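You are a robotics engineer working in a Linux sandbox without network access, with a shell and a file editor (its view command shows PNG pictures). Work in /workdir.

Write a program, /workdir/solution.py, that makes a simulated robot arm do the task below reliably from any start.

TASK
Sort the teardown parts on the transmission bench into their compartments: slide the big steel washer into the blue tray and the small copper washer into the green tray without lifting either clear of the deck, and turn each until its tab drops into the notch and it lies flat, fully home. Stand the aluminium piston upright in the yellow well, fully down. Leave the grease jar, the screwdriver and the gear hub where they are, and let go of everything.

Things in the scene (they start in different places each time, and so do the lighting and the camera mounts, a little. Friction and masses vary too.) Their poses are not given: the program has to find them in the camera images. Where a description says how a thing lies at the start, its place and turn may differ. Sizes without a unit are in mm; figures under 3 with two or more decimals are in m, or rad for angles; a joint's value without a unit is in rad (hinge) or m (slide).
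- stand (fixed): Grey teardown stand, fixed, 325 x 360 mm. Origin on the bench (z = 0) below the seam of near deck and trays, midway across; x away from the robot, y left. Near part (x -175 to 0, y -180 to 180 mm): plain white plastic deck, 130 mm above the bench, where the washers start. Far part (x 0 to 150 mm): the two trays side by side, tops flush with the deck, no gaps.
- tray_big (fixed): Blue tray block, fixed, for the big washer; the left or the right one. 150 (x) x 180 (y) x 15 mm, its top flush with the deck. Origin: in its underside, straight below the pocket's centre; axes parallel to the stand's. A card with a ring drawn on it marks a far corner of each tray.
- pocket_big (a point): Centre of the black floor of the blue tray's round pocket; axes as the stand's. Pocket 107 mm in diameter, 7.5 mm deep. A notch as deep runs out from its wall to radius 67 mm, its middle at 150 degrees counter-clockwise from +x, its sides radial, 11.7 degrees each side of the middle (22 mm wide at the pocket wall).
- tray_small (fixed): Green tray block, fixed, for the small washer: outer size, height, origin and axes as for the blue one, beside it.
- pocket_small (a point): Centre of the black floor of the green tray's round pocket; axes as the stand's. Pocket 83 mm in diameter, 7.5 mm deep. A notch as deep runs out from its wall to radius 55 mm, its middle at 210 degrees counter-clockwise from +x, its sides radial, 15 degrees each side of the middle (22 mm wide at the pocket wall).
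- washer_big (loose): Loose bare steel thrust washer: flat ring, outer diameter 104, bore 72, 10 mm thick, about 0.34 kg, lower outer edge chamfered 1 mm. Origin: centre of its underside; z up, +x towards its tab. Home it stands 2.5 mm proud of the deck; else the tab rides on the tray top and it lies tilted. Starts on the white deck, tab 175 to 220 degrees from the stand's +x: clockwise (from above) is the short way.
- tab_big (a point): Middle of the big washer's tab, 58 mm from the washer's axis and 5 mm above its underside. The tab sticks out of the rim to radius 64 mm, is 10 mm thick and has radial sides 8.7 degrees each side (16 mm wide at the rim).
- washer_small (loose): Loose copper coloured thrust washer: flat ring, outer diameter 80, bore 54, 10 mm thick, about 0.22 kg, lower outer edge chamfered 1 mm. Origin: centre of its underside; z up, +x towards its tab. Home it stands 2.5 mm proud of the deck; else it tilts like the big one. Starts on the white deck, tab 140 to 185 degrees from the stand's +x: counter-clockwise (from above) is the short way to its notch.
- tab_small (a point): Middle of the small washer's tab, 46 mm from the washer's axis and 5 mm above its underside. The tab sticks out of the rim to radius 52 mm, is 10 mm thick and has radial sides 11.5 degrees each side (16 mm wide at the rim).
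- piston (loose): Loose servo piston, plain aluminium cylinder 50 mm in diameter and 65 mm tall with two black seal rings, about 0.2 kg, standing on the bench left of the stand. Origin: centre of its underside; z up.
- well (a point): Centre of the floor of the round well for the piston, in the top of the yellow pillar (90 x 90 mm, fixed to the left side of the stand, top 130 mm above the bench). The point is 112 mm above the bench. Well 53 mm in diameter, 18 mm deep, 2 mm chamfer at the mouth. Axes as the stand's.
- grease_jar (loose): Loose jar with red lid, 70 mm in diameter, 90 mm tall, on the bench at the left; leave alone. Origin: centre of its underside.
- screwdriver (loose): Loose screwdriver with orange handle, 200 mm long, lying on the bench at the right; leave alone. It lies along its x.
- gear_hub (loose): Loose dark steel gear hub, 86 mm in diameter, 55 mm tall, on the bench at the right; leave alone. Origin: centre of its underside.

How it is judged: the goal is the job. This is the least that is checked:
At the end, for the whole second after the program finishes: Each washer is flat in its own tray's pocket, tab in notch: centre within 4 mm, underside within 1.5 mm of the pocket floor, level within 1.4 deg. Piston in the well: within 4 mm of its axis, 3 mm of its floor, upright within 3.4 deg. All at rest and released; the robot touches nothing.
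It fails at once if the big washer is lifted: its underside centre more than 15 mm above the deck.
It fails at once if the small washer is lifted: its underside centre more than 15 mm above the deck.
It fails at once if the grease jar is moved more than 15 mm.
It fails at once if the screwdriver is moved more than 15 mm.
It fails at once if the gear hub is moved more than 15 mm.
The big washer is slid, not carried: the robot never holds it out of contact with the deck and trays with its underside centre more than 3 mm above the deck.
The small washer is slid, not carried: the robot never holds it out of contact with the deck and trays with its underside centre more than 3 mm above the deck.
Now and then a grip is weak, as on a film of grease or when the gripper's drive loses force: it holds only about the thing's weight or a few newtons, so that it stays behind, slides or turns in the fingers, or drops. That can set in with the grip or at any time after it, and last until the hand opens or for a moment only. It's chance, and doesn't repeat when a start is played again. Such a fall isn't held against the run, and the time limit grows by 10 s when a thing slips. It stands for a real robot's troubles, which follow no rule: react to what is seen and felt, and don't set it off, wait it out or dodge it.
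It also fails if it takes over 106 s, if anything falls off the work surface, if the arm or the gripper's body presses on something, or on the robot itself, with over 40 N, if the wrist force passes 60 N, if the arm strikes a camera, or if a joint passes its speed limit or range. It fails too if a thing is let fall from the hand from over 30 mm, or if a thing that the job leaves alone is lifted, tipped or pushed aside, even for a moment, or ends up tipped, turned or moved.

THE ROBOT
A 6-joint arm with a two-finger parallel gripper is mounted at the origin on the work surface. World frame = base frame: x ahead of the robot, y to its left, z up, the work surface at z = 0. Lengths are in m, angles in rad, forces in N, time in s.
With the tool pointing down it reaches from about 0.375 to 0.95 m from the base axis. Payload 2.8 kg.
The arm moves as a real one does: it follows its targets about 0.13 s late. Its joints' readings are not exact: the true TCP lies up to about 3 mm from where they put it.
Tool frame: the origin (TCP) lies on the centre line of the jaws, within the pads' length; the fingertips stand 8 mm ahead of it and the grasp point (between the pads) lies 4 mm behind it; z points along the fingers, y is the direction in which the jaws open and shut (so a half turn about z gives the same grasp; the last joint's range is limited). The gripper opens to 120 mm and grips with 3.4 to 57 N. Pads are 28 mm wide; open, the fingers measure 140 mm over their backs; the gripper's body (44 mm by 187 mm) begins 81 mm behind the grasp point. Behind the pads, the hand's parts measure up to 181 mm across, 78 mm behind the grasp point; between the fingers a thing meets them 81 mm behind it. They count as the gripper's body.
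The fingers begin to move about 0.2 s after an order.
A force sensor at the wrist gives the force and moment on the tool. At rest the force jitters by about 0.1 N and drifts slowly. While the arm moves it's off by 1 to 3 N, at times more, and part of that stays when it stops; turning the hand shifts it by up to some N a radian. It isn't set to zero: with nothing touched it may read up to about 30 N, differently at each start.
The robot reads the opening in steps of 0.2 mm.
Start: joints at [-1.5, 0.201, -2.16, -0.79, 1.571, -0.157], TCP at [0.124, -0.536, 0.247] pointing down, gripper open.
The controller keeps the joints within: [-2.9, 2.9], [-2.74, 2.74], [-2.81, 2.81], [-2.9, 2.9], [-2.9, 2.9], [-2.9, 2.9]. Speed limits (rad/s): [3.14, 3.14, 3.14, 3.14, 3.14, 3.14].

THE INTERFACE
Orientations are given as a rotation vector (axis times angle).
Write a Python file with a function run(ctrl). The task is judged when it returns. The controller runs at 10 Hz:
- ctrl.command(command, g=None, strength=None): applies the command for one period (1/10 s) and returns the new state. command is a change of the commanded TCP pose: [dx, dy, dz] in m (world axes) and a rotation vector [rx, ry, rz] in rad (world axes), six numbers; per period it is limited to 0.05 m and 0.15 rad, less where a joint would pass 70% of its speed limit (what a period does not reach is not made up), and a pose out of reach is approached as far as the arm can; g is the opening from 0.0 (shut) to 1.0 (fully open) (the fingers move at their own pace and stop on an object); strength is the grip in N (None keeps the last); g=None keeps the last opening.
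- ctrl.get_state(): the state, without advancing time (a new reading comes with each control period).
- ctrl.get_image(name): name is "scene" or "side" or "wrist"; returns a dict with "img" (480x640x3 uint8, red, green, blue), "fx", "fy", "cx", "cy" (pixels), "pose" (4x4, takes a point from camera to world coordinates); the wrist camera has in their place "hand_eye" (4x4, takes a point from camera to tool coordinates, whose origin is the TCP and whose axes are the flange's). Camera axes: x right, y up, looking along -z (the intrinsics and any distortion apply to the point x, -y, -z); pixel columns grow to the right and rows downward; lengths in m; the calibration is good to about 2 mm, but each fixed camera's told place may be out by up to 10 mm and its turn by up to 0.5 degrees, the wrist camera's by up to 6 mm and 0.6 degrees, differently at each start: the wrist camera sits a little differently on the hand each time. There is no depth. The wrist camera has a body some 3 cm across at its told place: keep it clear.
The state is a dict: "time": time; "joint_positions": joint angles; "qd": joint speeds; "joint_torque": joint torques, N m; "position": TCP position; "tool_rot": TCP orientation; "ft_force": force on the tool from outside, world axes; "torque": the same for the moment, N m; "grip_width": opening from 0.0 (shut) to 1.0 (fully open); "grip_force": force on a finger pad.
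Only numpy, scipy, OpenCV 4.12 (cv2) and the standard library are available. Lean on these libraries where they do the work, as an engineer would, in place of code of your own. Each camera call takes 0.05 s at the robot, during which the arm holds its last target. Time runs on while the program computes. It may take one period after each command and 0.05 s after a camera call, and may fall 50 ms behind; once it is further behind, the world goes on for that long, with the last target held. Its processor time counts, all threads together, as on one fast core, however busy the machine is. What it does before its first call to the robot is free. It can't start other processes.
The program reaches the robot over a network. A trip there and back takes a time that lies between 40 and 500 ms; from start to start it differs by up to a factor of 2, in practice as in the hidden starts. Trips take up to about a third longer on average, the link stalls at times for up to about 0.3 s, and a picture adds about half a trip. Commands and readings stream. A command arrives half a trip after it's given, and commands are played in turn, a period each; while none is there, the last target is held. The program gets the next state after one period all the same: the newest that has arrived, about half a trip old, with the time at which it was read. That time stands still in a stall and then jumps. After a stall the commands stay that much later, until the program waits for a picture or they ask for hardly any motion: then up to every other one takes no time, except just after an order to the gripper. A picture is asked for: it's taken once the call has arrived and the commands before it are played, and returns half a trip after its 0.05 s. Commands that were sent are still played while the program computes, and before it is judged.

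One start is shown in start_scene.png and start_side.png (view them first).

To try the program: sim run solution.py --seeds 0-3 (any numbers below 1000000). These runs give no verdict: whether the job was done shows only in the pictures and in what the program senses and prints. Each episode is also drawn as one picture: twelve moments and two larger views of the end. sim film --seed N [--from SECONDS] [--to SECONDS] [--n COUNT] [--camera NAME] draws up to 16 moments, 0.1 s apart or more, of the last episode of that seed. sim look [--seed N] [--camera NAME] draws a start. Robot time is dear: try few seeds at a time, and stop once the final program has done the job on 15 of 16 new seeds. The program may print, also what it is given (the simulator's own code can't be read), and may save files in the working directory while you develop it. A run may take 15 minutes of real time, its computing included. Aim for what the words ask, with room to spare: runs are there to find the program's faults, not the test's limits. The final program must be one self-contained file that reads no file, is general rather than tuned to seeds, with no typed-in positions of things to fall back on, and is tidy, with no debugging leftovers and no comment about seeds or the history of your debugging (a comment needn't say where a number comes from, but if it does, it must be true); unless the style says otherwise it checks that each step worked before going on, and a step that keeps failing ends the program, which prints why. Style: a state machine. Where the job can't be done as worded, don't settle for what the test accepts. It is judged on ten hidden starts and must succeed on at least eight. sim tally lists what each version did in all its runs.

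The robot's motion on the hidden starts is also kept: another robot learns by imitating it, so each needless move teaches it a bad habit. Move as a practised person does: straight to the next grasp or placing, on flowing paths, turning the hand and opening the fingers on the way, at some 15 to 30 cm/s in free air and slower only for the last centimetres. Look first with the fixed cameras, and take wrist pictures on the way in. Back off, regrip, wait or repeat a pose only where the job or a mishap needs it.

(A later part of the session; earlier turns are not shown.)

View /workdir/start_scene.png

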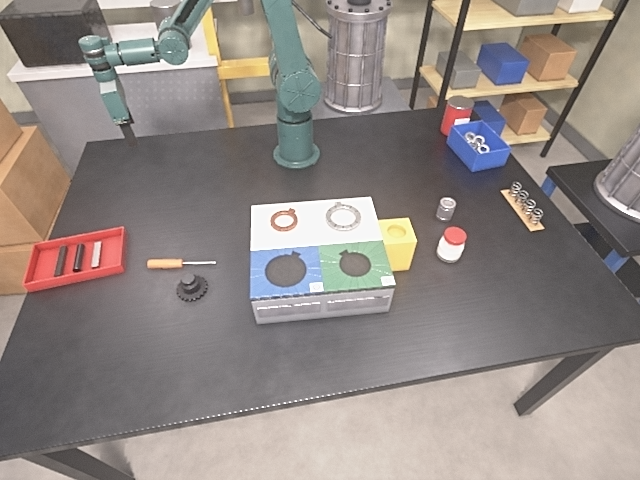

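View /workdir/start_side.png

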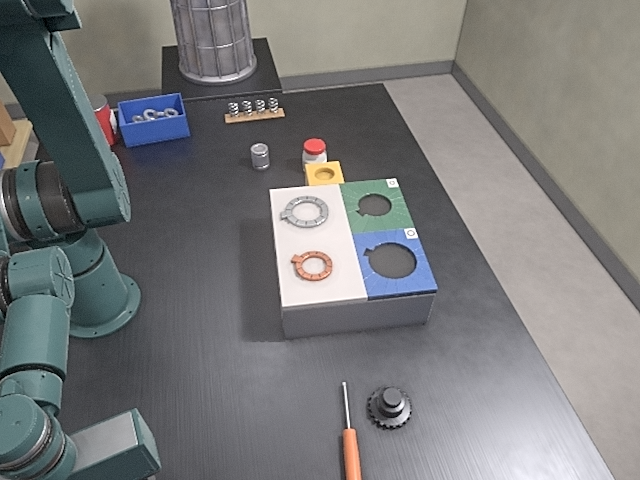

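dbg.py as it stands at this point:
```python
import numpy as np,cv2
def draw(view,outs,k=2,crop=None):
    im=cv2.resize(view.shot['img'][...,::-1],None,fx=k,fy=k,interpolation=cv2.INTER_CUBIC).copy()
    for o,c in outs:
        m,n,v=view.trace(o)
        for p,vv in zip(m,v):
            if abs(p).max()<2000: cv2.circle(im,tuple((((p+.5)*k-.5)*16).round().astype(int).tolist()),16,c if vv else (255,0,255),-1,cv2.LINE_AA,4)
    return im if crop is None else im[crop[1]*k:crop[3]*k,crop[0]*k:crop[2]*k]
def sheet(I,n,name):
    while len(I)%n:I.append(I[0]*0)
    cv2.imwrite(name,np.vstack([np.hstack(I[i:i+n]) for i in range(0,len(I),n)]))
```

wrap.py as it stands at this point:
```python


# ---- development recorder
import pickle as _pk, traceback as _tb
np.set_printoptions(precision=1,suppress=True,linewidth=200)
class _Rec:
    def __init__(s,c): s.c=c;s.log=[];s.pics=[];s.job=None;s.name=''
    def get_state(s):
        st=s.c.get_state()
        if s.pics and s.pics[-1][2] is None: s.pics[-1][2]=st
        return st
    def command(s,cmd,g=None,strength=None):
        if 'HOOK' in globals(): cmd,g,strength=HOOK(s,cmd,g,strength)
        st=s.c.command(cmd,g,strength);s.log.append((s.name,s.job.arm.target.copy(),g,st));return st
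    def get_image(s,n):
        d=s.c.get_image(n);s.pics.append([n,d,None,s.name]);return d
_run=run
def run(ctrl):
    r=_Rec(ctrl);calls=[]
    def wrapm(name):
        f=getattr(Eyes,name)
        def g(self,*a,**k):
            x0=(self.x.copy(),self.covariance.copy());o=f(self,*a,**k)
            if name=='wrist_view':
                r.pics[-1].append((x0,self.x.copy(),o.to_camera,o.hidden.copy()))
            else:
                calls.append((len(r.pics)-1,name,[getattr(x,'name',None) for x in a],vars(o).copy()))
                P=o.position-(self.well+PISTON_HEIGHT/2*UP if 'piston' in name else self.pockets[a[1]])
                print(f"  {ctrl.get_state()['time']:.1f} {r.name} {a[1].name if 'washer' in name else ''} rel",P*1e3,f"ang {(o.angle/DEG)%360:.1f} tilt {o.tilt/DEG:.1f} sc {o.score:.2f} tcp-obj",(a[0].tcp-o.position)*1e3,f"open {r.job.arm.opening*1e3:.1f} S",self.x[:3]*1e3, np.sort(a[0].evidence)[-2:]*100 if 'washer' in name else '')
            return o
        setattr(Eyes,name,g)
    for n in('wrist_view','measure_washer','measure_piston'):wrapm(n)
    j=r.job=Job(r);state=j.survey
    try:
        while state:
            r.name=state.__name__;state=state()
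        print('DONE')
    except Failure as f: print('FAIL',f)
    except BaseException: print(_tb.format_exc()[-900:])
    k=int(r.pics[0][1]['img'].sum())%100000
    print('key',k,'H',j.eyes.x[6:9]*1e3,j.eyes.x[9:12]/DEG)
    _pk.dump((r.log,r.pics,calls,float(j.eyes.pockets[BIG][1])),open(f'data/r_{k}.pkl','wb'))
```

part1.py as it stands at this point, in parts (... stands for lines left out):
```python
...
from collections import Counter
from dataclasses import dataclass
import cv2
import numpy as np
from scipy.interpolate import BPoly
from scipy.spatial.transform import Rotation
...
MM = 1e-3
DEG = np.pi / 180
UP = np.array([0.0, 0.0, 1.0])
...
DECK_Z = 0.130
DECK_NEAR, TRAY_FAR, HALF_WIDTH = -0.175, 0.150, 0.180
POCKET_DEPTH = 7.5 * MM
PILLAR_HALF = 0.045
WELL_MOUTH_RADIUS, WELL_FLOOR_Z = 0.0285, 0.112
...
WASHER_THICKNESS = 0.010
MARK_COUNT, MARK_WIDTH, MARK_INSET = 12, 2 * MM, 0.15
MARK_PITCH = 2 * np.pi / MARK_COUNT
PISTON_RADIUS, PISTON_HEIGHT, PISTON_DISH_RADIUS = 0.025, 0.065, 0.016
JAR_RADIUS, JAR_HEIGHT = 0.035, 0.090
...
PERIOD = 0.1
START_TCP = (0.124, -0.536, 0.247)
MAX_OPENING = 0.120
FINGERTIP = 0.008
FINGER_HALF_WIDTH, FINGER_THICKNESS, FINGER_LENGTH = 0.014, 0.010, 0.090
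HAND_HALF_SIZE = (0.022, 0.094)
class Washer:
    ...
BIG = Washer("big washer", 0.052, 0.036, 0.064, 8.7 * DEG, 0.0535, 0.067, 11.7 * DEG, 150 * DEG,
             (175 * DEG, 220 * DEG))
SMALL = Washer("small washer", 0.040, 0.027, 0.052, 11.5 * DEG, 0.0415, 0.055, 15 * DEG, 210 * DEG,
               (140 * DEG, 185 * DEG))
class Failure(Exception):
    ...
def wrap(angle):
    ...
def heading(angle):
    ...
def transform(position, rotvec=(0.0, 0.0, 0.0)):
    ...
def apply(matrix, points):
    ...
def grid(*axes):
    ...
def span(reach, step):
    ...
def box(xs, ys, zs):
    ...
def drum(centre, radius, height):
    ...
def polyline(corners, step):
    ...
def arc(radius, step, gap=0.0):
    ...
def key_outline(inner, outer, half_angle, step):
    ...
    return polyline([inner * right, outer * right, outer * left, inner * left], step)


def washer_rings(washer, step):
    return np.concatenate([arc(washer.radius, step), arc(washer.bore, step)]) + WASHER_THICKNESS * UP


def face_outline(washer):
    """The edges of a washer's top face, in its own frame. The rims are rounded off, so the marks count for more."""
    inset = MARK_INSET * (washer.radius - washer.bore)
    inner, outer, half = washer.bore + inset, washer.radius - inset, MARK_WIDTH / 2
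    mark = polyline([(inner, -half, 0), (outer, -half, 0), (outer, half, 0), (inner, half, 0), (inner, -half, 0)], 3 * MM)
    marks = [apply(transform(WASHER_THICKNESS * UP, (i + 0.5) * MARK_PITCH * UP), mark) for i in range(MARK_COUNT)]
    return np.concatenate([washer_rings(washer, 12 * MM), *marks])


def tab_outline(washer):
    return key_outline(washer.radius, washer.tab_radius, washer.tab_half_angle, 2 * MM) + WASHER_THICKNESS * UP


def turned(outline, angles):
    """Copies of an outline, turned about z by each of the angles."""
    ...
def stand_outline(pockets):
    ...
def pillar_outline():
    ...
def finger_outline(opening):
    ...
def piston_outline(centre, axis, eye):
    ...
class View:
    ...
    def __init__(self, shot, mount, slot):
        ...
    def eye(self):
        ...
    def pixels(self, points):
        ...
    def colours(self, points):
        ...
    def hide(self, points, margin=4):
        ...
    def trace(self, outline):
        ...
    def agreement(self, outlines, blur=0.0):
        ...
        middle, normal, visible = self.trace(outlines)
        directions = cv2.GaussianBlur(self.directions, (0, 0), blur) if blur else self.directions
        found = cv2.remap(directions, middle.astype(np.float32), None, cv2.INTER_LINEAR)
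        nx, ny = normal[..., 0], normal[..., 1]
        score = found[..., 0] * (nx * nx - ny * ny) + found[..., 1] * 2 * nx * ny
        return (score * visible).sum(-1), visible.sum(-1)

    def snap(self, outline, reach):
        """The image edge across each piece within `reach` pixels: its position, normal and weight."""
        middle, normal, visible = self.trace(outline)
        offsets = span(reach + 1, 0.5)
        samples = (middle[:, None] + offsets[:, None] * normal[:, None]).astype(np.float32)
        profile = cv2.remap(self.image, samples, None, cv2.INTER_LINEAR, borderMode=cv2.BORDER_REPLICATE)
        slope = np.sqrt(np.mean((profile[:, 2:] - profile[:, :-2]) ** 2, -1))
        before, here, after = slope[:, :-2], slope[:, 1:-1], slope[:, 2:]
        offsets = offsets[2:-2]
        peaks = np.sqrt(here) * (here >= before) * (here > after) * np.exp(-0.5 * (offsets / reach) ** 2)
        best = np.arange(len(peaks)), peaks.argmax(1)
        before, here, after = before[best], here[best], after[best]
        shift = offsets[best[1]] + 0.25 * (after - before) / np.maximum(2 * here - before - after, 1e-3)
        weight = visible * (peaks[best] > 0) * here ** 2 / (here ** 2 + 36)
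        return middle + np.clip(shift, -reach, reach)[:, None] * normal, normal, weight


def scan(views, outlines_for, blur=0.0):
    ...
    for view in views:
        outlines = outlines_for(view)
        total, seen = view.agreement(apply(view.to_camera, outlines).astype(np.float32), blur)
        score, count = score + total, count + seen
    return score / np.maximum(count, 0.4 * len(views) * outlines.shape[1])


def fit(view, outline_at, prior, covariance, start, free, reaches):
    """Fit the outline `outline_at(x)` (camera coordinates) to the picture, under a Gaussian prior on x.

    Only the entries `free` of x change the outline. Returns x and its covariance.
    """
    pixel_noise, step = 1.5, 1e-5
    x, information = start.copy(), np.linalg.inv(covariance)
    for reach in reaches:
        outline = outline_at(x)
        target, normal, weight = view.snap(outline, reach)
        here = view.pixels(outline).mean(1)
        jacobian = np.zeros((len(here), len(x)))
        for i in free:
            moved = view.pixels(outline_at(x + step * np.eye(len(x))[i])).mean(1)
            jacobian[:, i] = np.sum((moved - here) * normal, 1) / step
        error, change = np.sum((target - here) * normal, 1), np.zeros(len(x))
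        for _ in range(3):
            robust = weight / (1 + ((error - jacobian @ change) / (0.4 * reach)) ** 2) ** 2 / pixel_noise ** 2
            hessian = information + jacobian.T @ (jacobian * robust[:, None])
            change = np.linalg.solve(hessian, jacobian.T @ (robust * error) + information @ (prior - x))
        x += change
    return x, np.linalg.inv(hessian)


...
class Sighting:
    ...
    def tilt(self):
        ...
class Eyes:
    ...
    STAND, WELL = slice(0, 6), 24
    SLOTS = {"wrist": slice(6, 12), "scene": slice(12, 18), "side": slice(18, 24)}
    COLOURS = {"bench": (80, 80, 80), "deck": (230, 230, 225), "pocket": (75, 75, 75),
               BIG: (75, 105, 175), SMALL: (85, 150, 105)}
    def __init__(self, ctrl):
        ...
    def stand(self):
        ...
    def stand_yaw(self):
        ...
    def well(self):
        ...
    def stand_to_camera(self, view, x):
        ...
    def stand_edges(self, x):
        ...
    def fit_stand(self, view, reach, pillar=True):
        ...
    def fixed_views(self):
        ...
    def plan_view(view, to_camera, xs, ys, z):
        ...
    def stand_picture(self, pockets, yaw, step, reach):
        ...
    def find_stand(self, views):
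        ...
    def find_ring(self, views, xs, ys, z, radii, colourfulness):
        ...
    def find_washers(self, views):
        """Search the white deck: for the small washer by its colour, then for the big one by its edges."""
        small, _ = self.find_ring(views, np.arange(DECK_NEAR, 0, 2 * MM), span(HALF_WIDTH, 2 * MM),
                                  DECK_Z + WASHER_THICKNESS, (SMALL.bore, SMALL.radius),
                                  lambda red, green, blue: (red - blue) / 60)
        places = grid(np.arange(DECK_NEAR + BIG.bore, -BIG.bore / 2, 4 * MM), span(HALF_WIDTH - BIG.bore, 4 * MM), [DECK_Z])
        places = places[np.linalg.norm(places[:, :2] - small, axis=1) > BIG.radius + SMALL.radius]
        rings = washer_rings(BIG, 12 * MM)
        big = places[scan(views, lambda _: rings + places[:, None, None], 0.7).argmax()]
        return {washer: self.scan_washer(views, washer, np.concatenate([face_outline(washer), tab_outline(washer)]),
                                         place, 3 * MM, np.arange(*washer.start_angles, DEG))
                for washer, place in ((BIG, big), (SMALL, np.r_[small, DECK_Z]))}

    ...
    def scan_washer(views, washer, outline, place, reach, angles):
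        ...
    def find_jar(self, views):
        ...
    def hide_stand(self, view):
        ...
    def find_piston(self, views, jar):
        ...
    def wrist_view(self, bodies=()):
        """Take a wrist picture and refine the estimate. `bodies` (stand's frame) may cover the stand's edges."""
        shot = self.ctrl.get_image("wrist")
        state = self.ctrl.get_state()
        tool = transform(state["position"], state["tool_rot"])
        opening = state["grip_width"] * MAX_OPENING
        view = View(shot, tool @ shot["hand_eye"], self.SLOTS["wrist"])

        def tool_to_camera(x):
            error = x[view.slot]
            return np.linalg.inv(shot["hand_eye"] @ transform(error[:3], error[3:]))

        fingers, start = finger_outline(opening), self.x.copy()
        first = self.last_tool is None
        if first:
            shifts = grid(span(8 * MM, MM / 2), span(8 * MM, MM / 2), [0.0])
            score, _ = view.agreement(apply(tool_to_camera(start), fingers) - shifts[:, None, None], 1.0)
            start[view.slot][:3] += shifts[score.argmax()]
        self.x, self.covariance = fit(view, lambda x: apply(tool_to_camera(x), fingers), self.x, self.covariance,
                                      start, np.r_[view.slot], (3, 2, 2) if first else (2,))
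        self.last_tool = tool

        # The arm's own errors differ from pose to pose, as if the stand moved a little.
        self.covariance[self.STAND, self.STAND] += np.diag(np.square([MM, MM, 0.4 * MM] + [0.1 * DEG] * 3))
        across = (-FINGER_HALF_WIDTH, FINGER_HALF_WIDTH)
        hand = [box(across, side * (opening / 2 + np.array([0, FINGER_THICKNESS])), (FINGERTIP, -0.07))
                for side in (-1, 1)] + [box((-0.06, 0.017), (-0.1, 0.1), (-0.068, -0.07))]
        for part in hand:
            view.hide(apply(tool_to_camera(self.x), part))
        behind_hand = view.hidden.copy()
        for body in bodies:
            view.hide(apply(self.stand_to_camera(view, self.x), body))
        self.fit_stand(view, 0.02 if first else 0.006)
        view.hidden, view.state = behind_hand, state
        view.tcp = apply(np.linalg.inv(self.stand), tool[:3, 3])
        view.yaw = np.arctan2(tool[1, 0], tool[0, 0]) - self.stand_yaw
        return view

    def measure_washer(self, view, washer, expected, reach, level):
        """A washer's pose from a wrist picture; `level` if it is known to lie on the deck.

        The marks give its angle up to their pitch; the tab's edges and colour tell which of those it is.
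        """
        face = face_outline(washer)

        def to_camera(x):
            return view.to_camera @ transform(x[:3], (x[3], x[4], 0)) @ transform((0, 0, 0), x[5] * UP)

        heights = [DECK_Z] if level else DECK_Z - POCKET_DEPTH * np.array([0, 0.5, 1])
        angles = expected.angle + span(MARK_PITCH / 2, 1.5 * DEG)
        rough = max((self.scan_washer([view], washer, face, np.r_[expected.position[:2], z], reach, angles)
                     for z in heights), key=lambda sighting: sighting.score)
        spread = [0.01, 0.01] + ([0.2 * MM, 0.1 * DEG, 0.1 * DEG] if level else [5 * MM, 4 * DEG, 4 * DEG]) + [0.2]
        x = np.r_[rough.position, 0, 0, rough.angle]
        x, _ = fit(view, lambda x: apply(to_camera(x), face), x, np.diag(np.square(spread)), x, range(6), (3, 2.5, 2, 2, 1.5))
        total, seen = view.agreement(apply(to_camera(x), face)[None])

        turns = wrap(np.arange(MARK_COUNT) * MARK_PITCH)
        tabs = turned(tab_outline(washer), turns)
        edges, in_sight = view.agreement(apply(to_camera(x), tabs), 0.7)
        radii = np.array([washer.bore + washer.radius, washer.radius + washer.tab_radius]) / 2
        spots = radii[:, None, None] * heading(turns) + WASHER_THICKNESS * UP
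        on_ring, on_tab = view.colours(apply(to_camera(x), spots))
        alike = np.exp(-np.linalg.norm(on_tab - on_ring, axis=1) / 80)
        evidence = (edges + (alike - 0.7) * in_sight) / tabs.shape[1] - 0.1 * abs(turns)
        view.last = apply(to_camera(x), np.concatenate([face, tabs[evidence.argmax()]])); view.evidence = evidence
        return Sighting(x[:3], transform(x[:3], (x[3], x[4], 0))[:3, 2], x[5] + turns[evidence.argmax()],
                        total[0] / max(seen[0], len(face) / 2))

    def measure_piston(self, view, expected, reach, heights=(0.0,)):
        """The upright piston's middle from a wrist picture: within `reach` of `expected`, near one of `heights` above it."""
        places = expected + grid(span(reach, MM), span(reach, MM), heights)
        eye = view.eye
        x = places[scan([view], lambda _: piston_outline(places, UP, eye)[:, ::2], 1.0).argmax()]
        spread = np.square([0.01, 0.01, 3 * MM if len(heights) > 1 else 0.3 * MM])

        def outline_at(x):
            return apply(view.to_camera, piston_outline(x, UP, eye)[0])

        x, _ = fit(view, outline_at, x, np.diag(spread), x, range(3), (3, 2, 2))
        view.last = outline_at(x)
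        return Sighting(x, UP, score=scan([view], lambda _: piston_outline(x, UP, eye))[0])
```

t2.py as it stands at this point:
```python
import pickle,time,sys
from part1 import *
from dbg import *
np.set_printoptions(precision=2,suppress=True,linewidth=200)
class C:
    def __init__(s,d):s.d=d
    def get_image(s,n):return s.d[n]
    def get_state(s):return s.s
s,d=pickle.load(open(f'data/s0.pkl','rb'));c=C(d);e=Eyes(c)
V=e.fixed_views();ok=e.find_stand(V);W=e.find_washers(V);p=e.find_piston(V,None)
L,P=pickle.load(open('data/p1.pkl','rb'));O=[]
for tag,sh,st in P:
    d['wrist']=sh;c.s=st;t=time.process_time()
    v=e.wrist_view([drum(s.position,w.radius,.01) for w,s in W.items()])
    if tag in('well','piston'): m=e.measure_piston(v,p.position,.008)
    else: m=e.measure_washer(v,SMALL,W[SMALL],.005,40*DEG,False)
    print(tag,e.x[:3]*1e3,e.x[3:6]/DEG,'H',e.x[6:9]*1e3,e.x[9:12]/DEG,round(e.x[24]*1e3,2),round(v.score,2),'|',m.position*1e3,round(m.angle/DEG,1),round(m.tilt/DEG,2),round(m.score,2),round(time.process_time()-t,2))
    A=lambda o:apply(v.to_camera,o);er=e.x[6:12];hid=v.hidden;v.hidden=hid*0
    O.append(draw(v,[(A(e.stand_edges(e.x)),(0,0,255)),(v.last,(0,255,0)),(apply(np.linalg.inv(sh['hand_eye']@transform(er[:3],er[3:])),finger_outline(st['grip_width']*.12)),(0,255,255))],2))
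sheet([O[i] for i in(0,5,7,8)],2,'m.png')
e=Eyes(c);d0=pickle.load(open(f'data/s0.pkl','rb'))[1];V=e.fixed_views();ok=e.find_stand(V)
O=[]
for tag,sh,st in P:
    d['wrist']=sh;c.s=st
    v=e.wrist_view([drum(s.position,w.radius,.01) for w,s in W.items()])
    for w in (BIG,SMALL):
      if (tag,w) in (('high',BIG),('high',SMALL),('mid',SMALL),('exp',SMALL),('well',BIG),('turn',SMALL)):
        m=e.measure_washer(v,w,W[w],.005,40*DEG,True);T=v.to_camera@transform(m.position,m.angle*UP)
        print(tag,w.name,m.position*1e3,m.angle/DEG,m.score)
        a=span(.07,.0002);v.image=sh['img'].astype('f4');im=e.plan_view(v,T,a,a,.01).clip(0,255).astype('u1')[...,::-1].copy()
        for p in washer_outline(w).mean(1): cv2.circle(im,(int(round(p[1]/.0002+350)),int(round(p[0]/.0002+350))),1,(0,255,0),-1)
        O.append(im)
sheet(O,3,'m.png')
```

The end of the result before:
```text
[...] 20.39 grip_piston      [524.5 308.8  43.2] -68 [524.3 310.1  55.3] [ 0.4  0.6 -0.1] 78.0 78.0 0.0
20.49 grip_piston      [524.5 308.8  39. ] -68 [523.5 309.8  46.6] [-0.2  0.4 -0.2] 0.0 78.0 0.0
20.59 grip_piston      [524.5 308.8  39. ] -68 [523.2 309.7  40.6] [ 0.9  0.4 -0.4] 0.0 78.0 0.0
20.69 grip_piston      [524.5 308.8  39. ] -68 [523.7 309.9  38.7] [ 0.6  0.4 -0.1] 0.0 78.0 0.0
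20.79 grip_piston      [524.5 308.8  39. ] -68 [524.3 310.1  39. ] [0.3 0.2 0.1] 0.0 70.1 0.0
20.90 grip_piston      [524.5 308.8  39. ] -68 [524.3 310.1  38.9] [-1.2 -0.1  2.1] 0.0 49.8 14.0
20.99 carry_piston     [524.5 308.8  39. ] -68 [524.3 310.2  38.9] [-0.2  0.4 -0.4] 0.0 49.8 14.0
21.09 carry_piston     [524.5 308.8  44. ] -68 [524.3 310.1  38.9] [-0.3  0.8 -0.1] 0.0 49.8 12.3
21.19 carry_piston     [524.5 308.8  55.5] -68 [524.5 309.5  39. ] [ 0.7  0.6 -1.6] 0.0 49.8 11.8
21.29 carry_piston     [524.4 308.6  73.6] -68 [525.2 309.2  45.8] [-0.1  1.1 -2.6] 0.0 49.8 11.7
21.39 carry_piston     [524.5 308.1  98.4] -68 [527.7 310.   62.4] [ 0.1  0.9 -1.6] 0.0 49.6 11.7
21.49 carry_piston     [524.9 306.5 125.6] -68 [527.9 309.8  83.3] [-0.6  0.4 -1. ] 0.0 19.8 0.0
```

```bash
cd /workdir; cat > rp.py <<'E'
"""replay recorded pictures through the current vision code"""
import pickle,sys,time
from part1 import *
from dbg import *
np.set_printoptions(precision=1,suppress=True,linewidth=200)
def replay(k):
    log,pics,calls,side=pickle.load(open(f'data/r_{k}.pkl','rb'))
    class C:
        def get_image(s,n):return s.p[1] if n=='wrist' else [p for p in pics if p[0]==n][0][1]
        def get_state(s):return s.p[2]
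    c=C();e=Eyes(c);V=e.fixed_views();e.find_stand(V)
    for i,name,args,o in calls:
        p=pics[i];v=View(p[1],None,None);_,e.x,v.to_camera,v.hidden=p[4];v.state=p[2]
        yield e,v,p[3],name,{'big washer':BIG,'small washer':SMALL}.get(args[1]),Sighting(**o)
if __name__=='__main__':
  O=[]
  for k in sys.argv[1:]:
    for e,v,st,name,w,o in replay(k):
        if w: m=e.measure_washer(v,w,o,.003,st.startswith('appr'));print(k,st,w.name,round(m.angle/DEG%360,1),v.evidence*100)
        else: m=e.measure_piston(v,o.position,.002)
        O.append(draw(v,[(v.last,(0,255,0)),(apply(v.to_camera,e.stand_edges(e.x)),(0,0,255))],2,(140,130,480,430)))
  sheet(O,3,'m.png')
E
python3 rp.py 72441; sim film --seed 0 --from 20.8 --to 22.3 --n 12 --camera wrist
```

View /workdir/m.png

```text
72441 approach_washer big washer 213.8 [ 71.2 -12.6  -8.2 -45.8 -12.6 -28.1 -25.4 -64.2 -20.9 -48.2 -27.9 -12.3]
72441 grip_washer big washer 179.4 [  3.2 -12.4 -57.3 -56.7 -77.9 -83.5 -68.5 -53.9 -19.2 -15.7 -10.5  -5.2]
72441 check_washer big washer 153.8 [  6.8 -22.2 -66.9 -66.7 -49.5 -53.7 -57.1 -54.  -15.8 -15.7 -10.5  -5.2]
72441 approach_washer small washer 141.0 [ 54.9 -50.7 -62.2 -68.9 -56.6 -66.  -76.2 -26.2 -48.1 -66.4 -21.  -41.9]
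72441 grip_washer small washer 140.4 [  8.6 -40.3 -82.8 -54.3 -48.9 -52.4 -48.2 -16.7 -20.9 -15.7 -10.5 -39. ]
72441 check_washer small washer 208.0 [ 79.  -62.3 -68.4 -68.2 -52.2 -79.3 -80.1 -59.4 -20.9 -15.7 -10.5 -54.1]
picture: /workdir/pics/part_1_0.png
```

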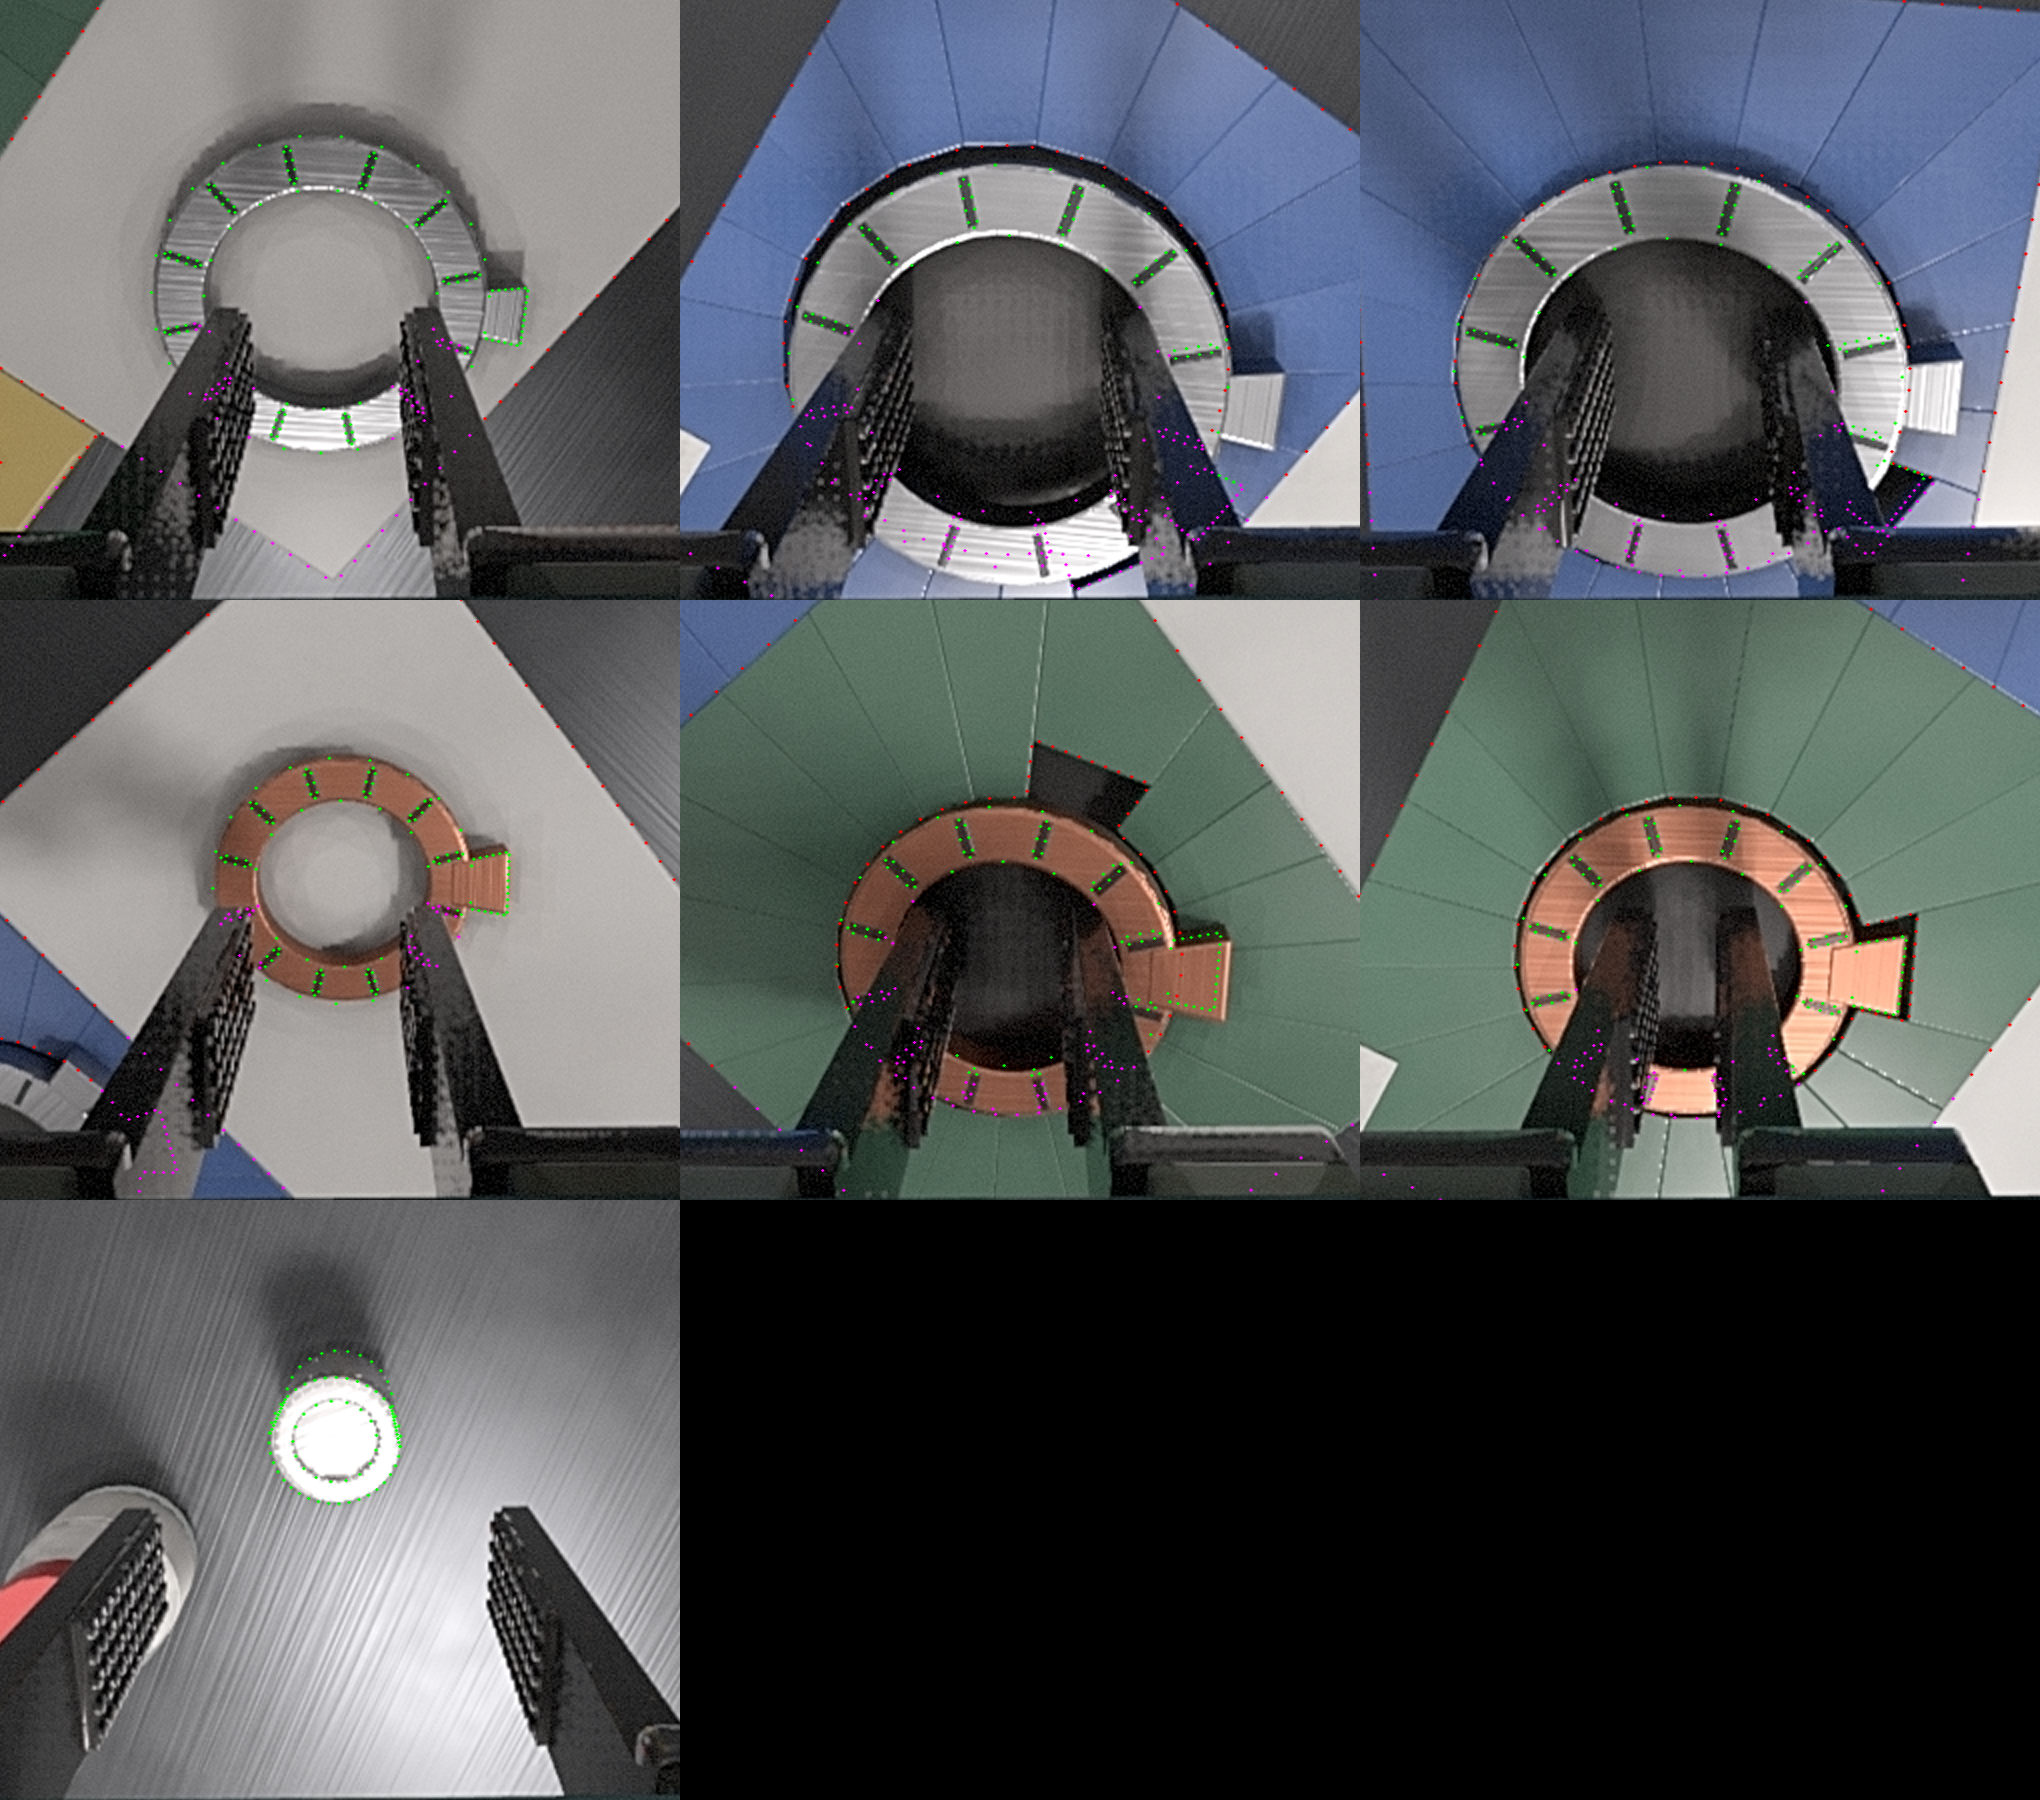

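View /workdir/pics/part_1_0.png

```bash
cd /workdir; python3 - <<'E'
s=open('part1.py').read()
a=s.index('def face_outline(');b=s.index('def tab_outline')
s=s[:a]+'''def marks_outline(washer):
    """The edges of the dark marks on a washer's top face, in its own frame, counter-clockwise round each."""
    inset = MARK_INSET * (washer.radius - washer.bore)
    inner, outer, half = washer.bore + inset, washer.radius - inset, MARK_WIDTH / 2
    mark = polyline([(inner, -half, 0), (outer, -half, 0), (outer, half, 0), (inner, half, 0), (inner, -half, 0)], 3 * MM)
    return np.concatenate(turned(mark, (np.arange(MARK_COUNT) + 0.5) * MARK_PITCH)) + WASHER_THICKNESS * UP


'''+s[b:]
s=s.replace("np.concatenate([face_outline(washer), tab_outline(washer)])","np.concatenate([marks_outline(washer), tab_outline(washer), washer_rings(washer, 12 * MM)])")
s=s.replace('''    def snap(self, outline, reach):
        """The image edge across each piece within `reach` pixels: its position, normal and weight."""''','''    def snap(self, outline, reach, dark_left=0):
        """The image edge across each piece within `reach` pixels: its position, normal and weight.
        The first `dark_left` pieces take only edges that are darker on their left."""''')
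s=s.replace('''        slope = np.sqrt(np.mean((profile[:, 2:] - profile[:, :-2]) ** 2, -1))
''','''        rise = profile[:, 2:] - profile[:, :-2]
        slope = np.sqrt(np.mean(rise ** 2, -1))
        slope[:dark_left] *= rise[:dark_left].sum(-1) < 0
''')
s=s.replace("start, free, reaches):","start, free, reaches, dark_left=0):").replace("view.snap(outline, reach)","view.snap(outline, reach, dark_left)")
s=s.replace('''        hand = [box(across, side * (opening / 2 + np.array([0, FINGER_THICKNESS])), (FINGERTIP, -0.07))
                for side in (-1, 1)] + [box((-0.06, 0.017), (-0.1, 0.1), (-0.068, -0.07))]
''','''        hand = [box((-0.06, HAND_HALF_SIZE[0]), (-0.1, 0.1), [-0.093])]
        for side in (-1, 1):
            hand.append(box(across, side * (opening / 2 + np.array([0, FINGER_THICKNESS])), (FINGERTIP, -0.08)))
            hand.append(box(across, (side * opening / 2, side * 0.1), (-0.076, -0.09)))
''')
a=s.index('    def measure_washer');b=s.index('    def measure_piston')
s=s[:a]+'''    def measure_washer(self, view, washer, expected, reach, level):
        """A washer's pose from a wrist picture; `level` if it is known to lie on the deck.

        The marks give its angle up to their pitch; the tab's edges and colour tell which of those it is.
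        """
        marks = marks_outline(washer)
        face = np.concatenate([marks, washer_rings(washer, 12 * MM)])

        def to_camera(x):
            return view.to_camera @ transform(x[:3], (x[3], x[4], 0)) @ transform((0, 0, 0), x[5] * UP)

        flat = np.zeros(2)
        on_tab = POCKET_DEPTH / (2 * washer.radius) * heading(expected.angle - np.pi / 2)[:2]
        lies = [(0.0, flat)] + ([] if level else [(POCKET_DEPTH / 2, on_tab), (POCKET_DEPTH, flat)])
        spread = [0.01, 0.01] + ([0.2 * MM, 0.1 * DEG, 0.1 * DEG] if level else [5 * MM, 4 * DEG, 4 * DEG]) + [0.2]
        fits = []
        for depth, tilt in lies:
            rough = self.scan_washer([view], washer, marks, np.r_[expected.position[:2], DECK_Z - depth], reach,
                                     expected.angle + span(MARK_PITCH / 2, 1.5 * DEG))
            x = np.r_[rough.position, tilt, rough.angle]
            x, _ = fit(view, lambda x: apply(to_camera(x), face), x, np.diag(np.square(spread)), x, range(6),
                       (6, 4, 2.5, 2), dark_left=len(marks))
            total, seen = view.agreement(apply(to_camera(x), face)[None])
            fits.append((total[0] / max(seen[0], len(face) / 2), x))
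        score, x = max(fits, key=lambda fitted: fitted[0])

        turns = wrap(np.arange(MARK_COUNT) * MARK_PITCH)
        tabs = turned(tab_outline(washer), turns)
        edges, in_sight = view.agreement(apply(to_camera(x), tabs), 1.0)
        radii = np.array([washer.bore + washer.radius, washer.radius + washer.tab_radius]) / 2
        ring_colour, tab_colour = view.colours(apply(to_camera(x), radii[:, None, None] * heading(turns) + WASHER_THICKNESS * UP))
        alike = np.exp(-np.linalg.norm(tab_colour - ring_colour, axis=1) / 80)
        evidence = (edges + (alike - 0.7) * in_sight) / tabs.shape[1] - 0.1 * abs(turns)
        view.last = apply(to_camera(x), np.concatenate([face, tabs[evidence.argmax()]])); view.evidence = evidence; view.fits = fits
        return Sighting(x[:3], transform(x[:3], (x[3], x[4], 0))[:3, 2], x[5] + turns[evidence.argmax()], score)

'''+s[b:]
open('part1.py','w').write(s)
s=open('rp.py').read()
s=s.replace("v=View(p[1],None,None);_,e.x,v.to_camera,v.hidden=p[4];v.state=p[2]","""c.p=p
        v=e.wrist_view([drum(q.position,w.radius+.003,.01) for w,q in W.items() if w.name!=args[1]]+([drum(o['position'],{'big washer':.055,'small washer':.043}[args[1]],.01)] if args[1] else []))
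        if args[1]: W[BIG if 'big' in args[1] else SMALL]=Sighting(**o)""").replace("e.find_stand(V)","e.find_stand(V);W=e.find_washers(V)")
s=s.replace("round(m.angle/DEG%360,1),v.evidence*100)","round(m.angle/DEG%360,1),(m.position-e.pockets[w])*1e3,round(m.tilt/DEG,1),[(round(float(a),2),round(float(b[2]*1e3-122.5),1)) for a,b in v.fits],np.sort(v.evidence)[-2:]*100)")
open('rp.py','w').write(s)
E
python3 rp.py 72441
```

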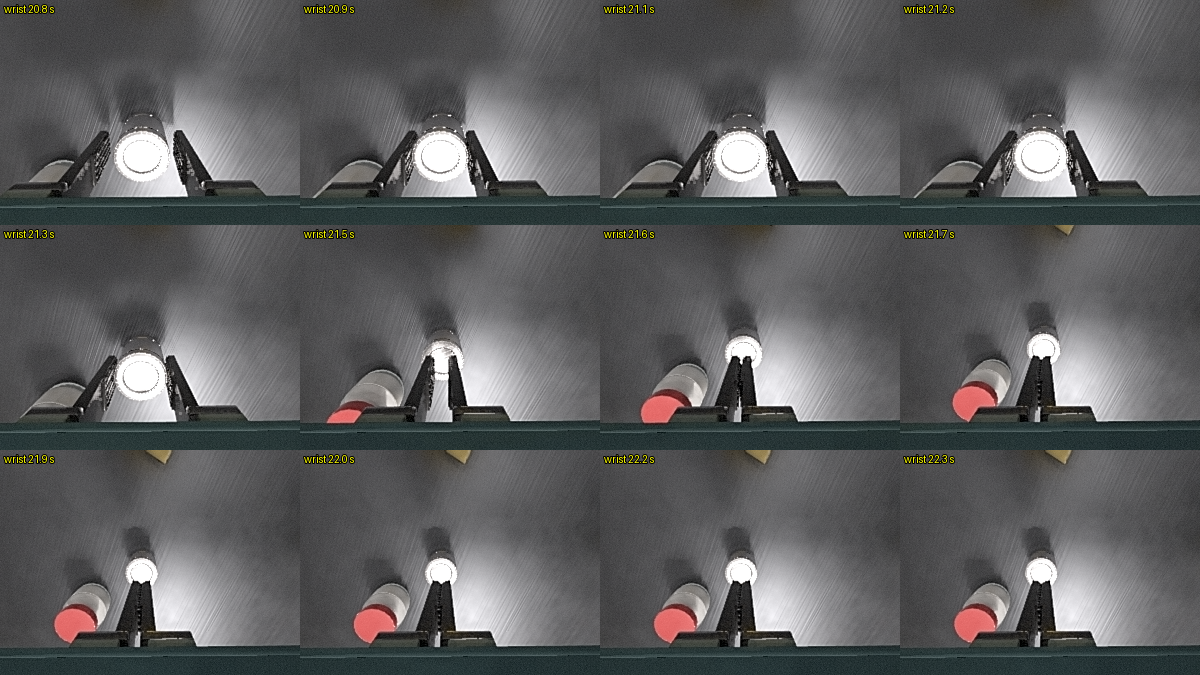

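```text
72441 approach_washer big washer 213.8 [-179.1  183.5    7.5] 0.0 [(0.81, 7.5)] [-7. 64.]
72441 grip_washer big washer 209.4 [-2.1  2.1  3.9] 5.3 [(0.92, 3.9), (0.92, 3.7), (0.7, 2.2)] [  2.6 102.3]
72441 check_washer big washer 184.0 [ 0.6 -1.7  2.6] 4.2 [(0.9, 2.6), (0.9, 2.4), (0.9, 2.3)] [15.1 63.1]
72441 approach_washer small washer 141.0 [-168.9 -183.2    7.5] 0.0 [(0.8, 7.5)] [-20.9  50.4]
72441 grip_washer small washer 140.7 [-0.6 -0.8  2.4] 5.8 [(0.82, 2.8), (0.83, 2.4), (0.83, 2.0)] [-10.5  60.5]
72441 check_washer small washer 208.1 [ 0.6  0.3 -1.5] 0.8 [(0.84, -0.6), (0.84, -0.9), (0.85, -1.5)] [-12.8  79.7]
```

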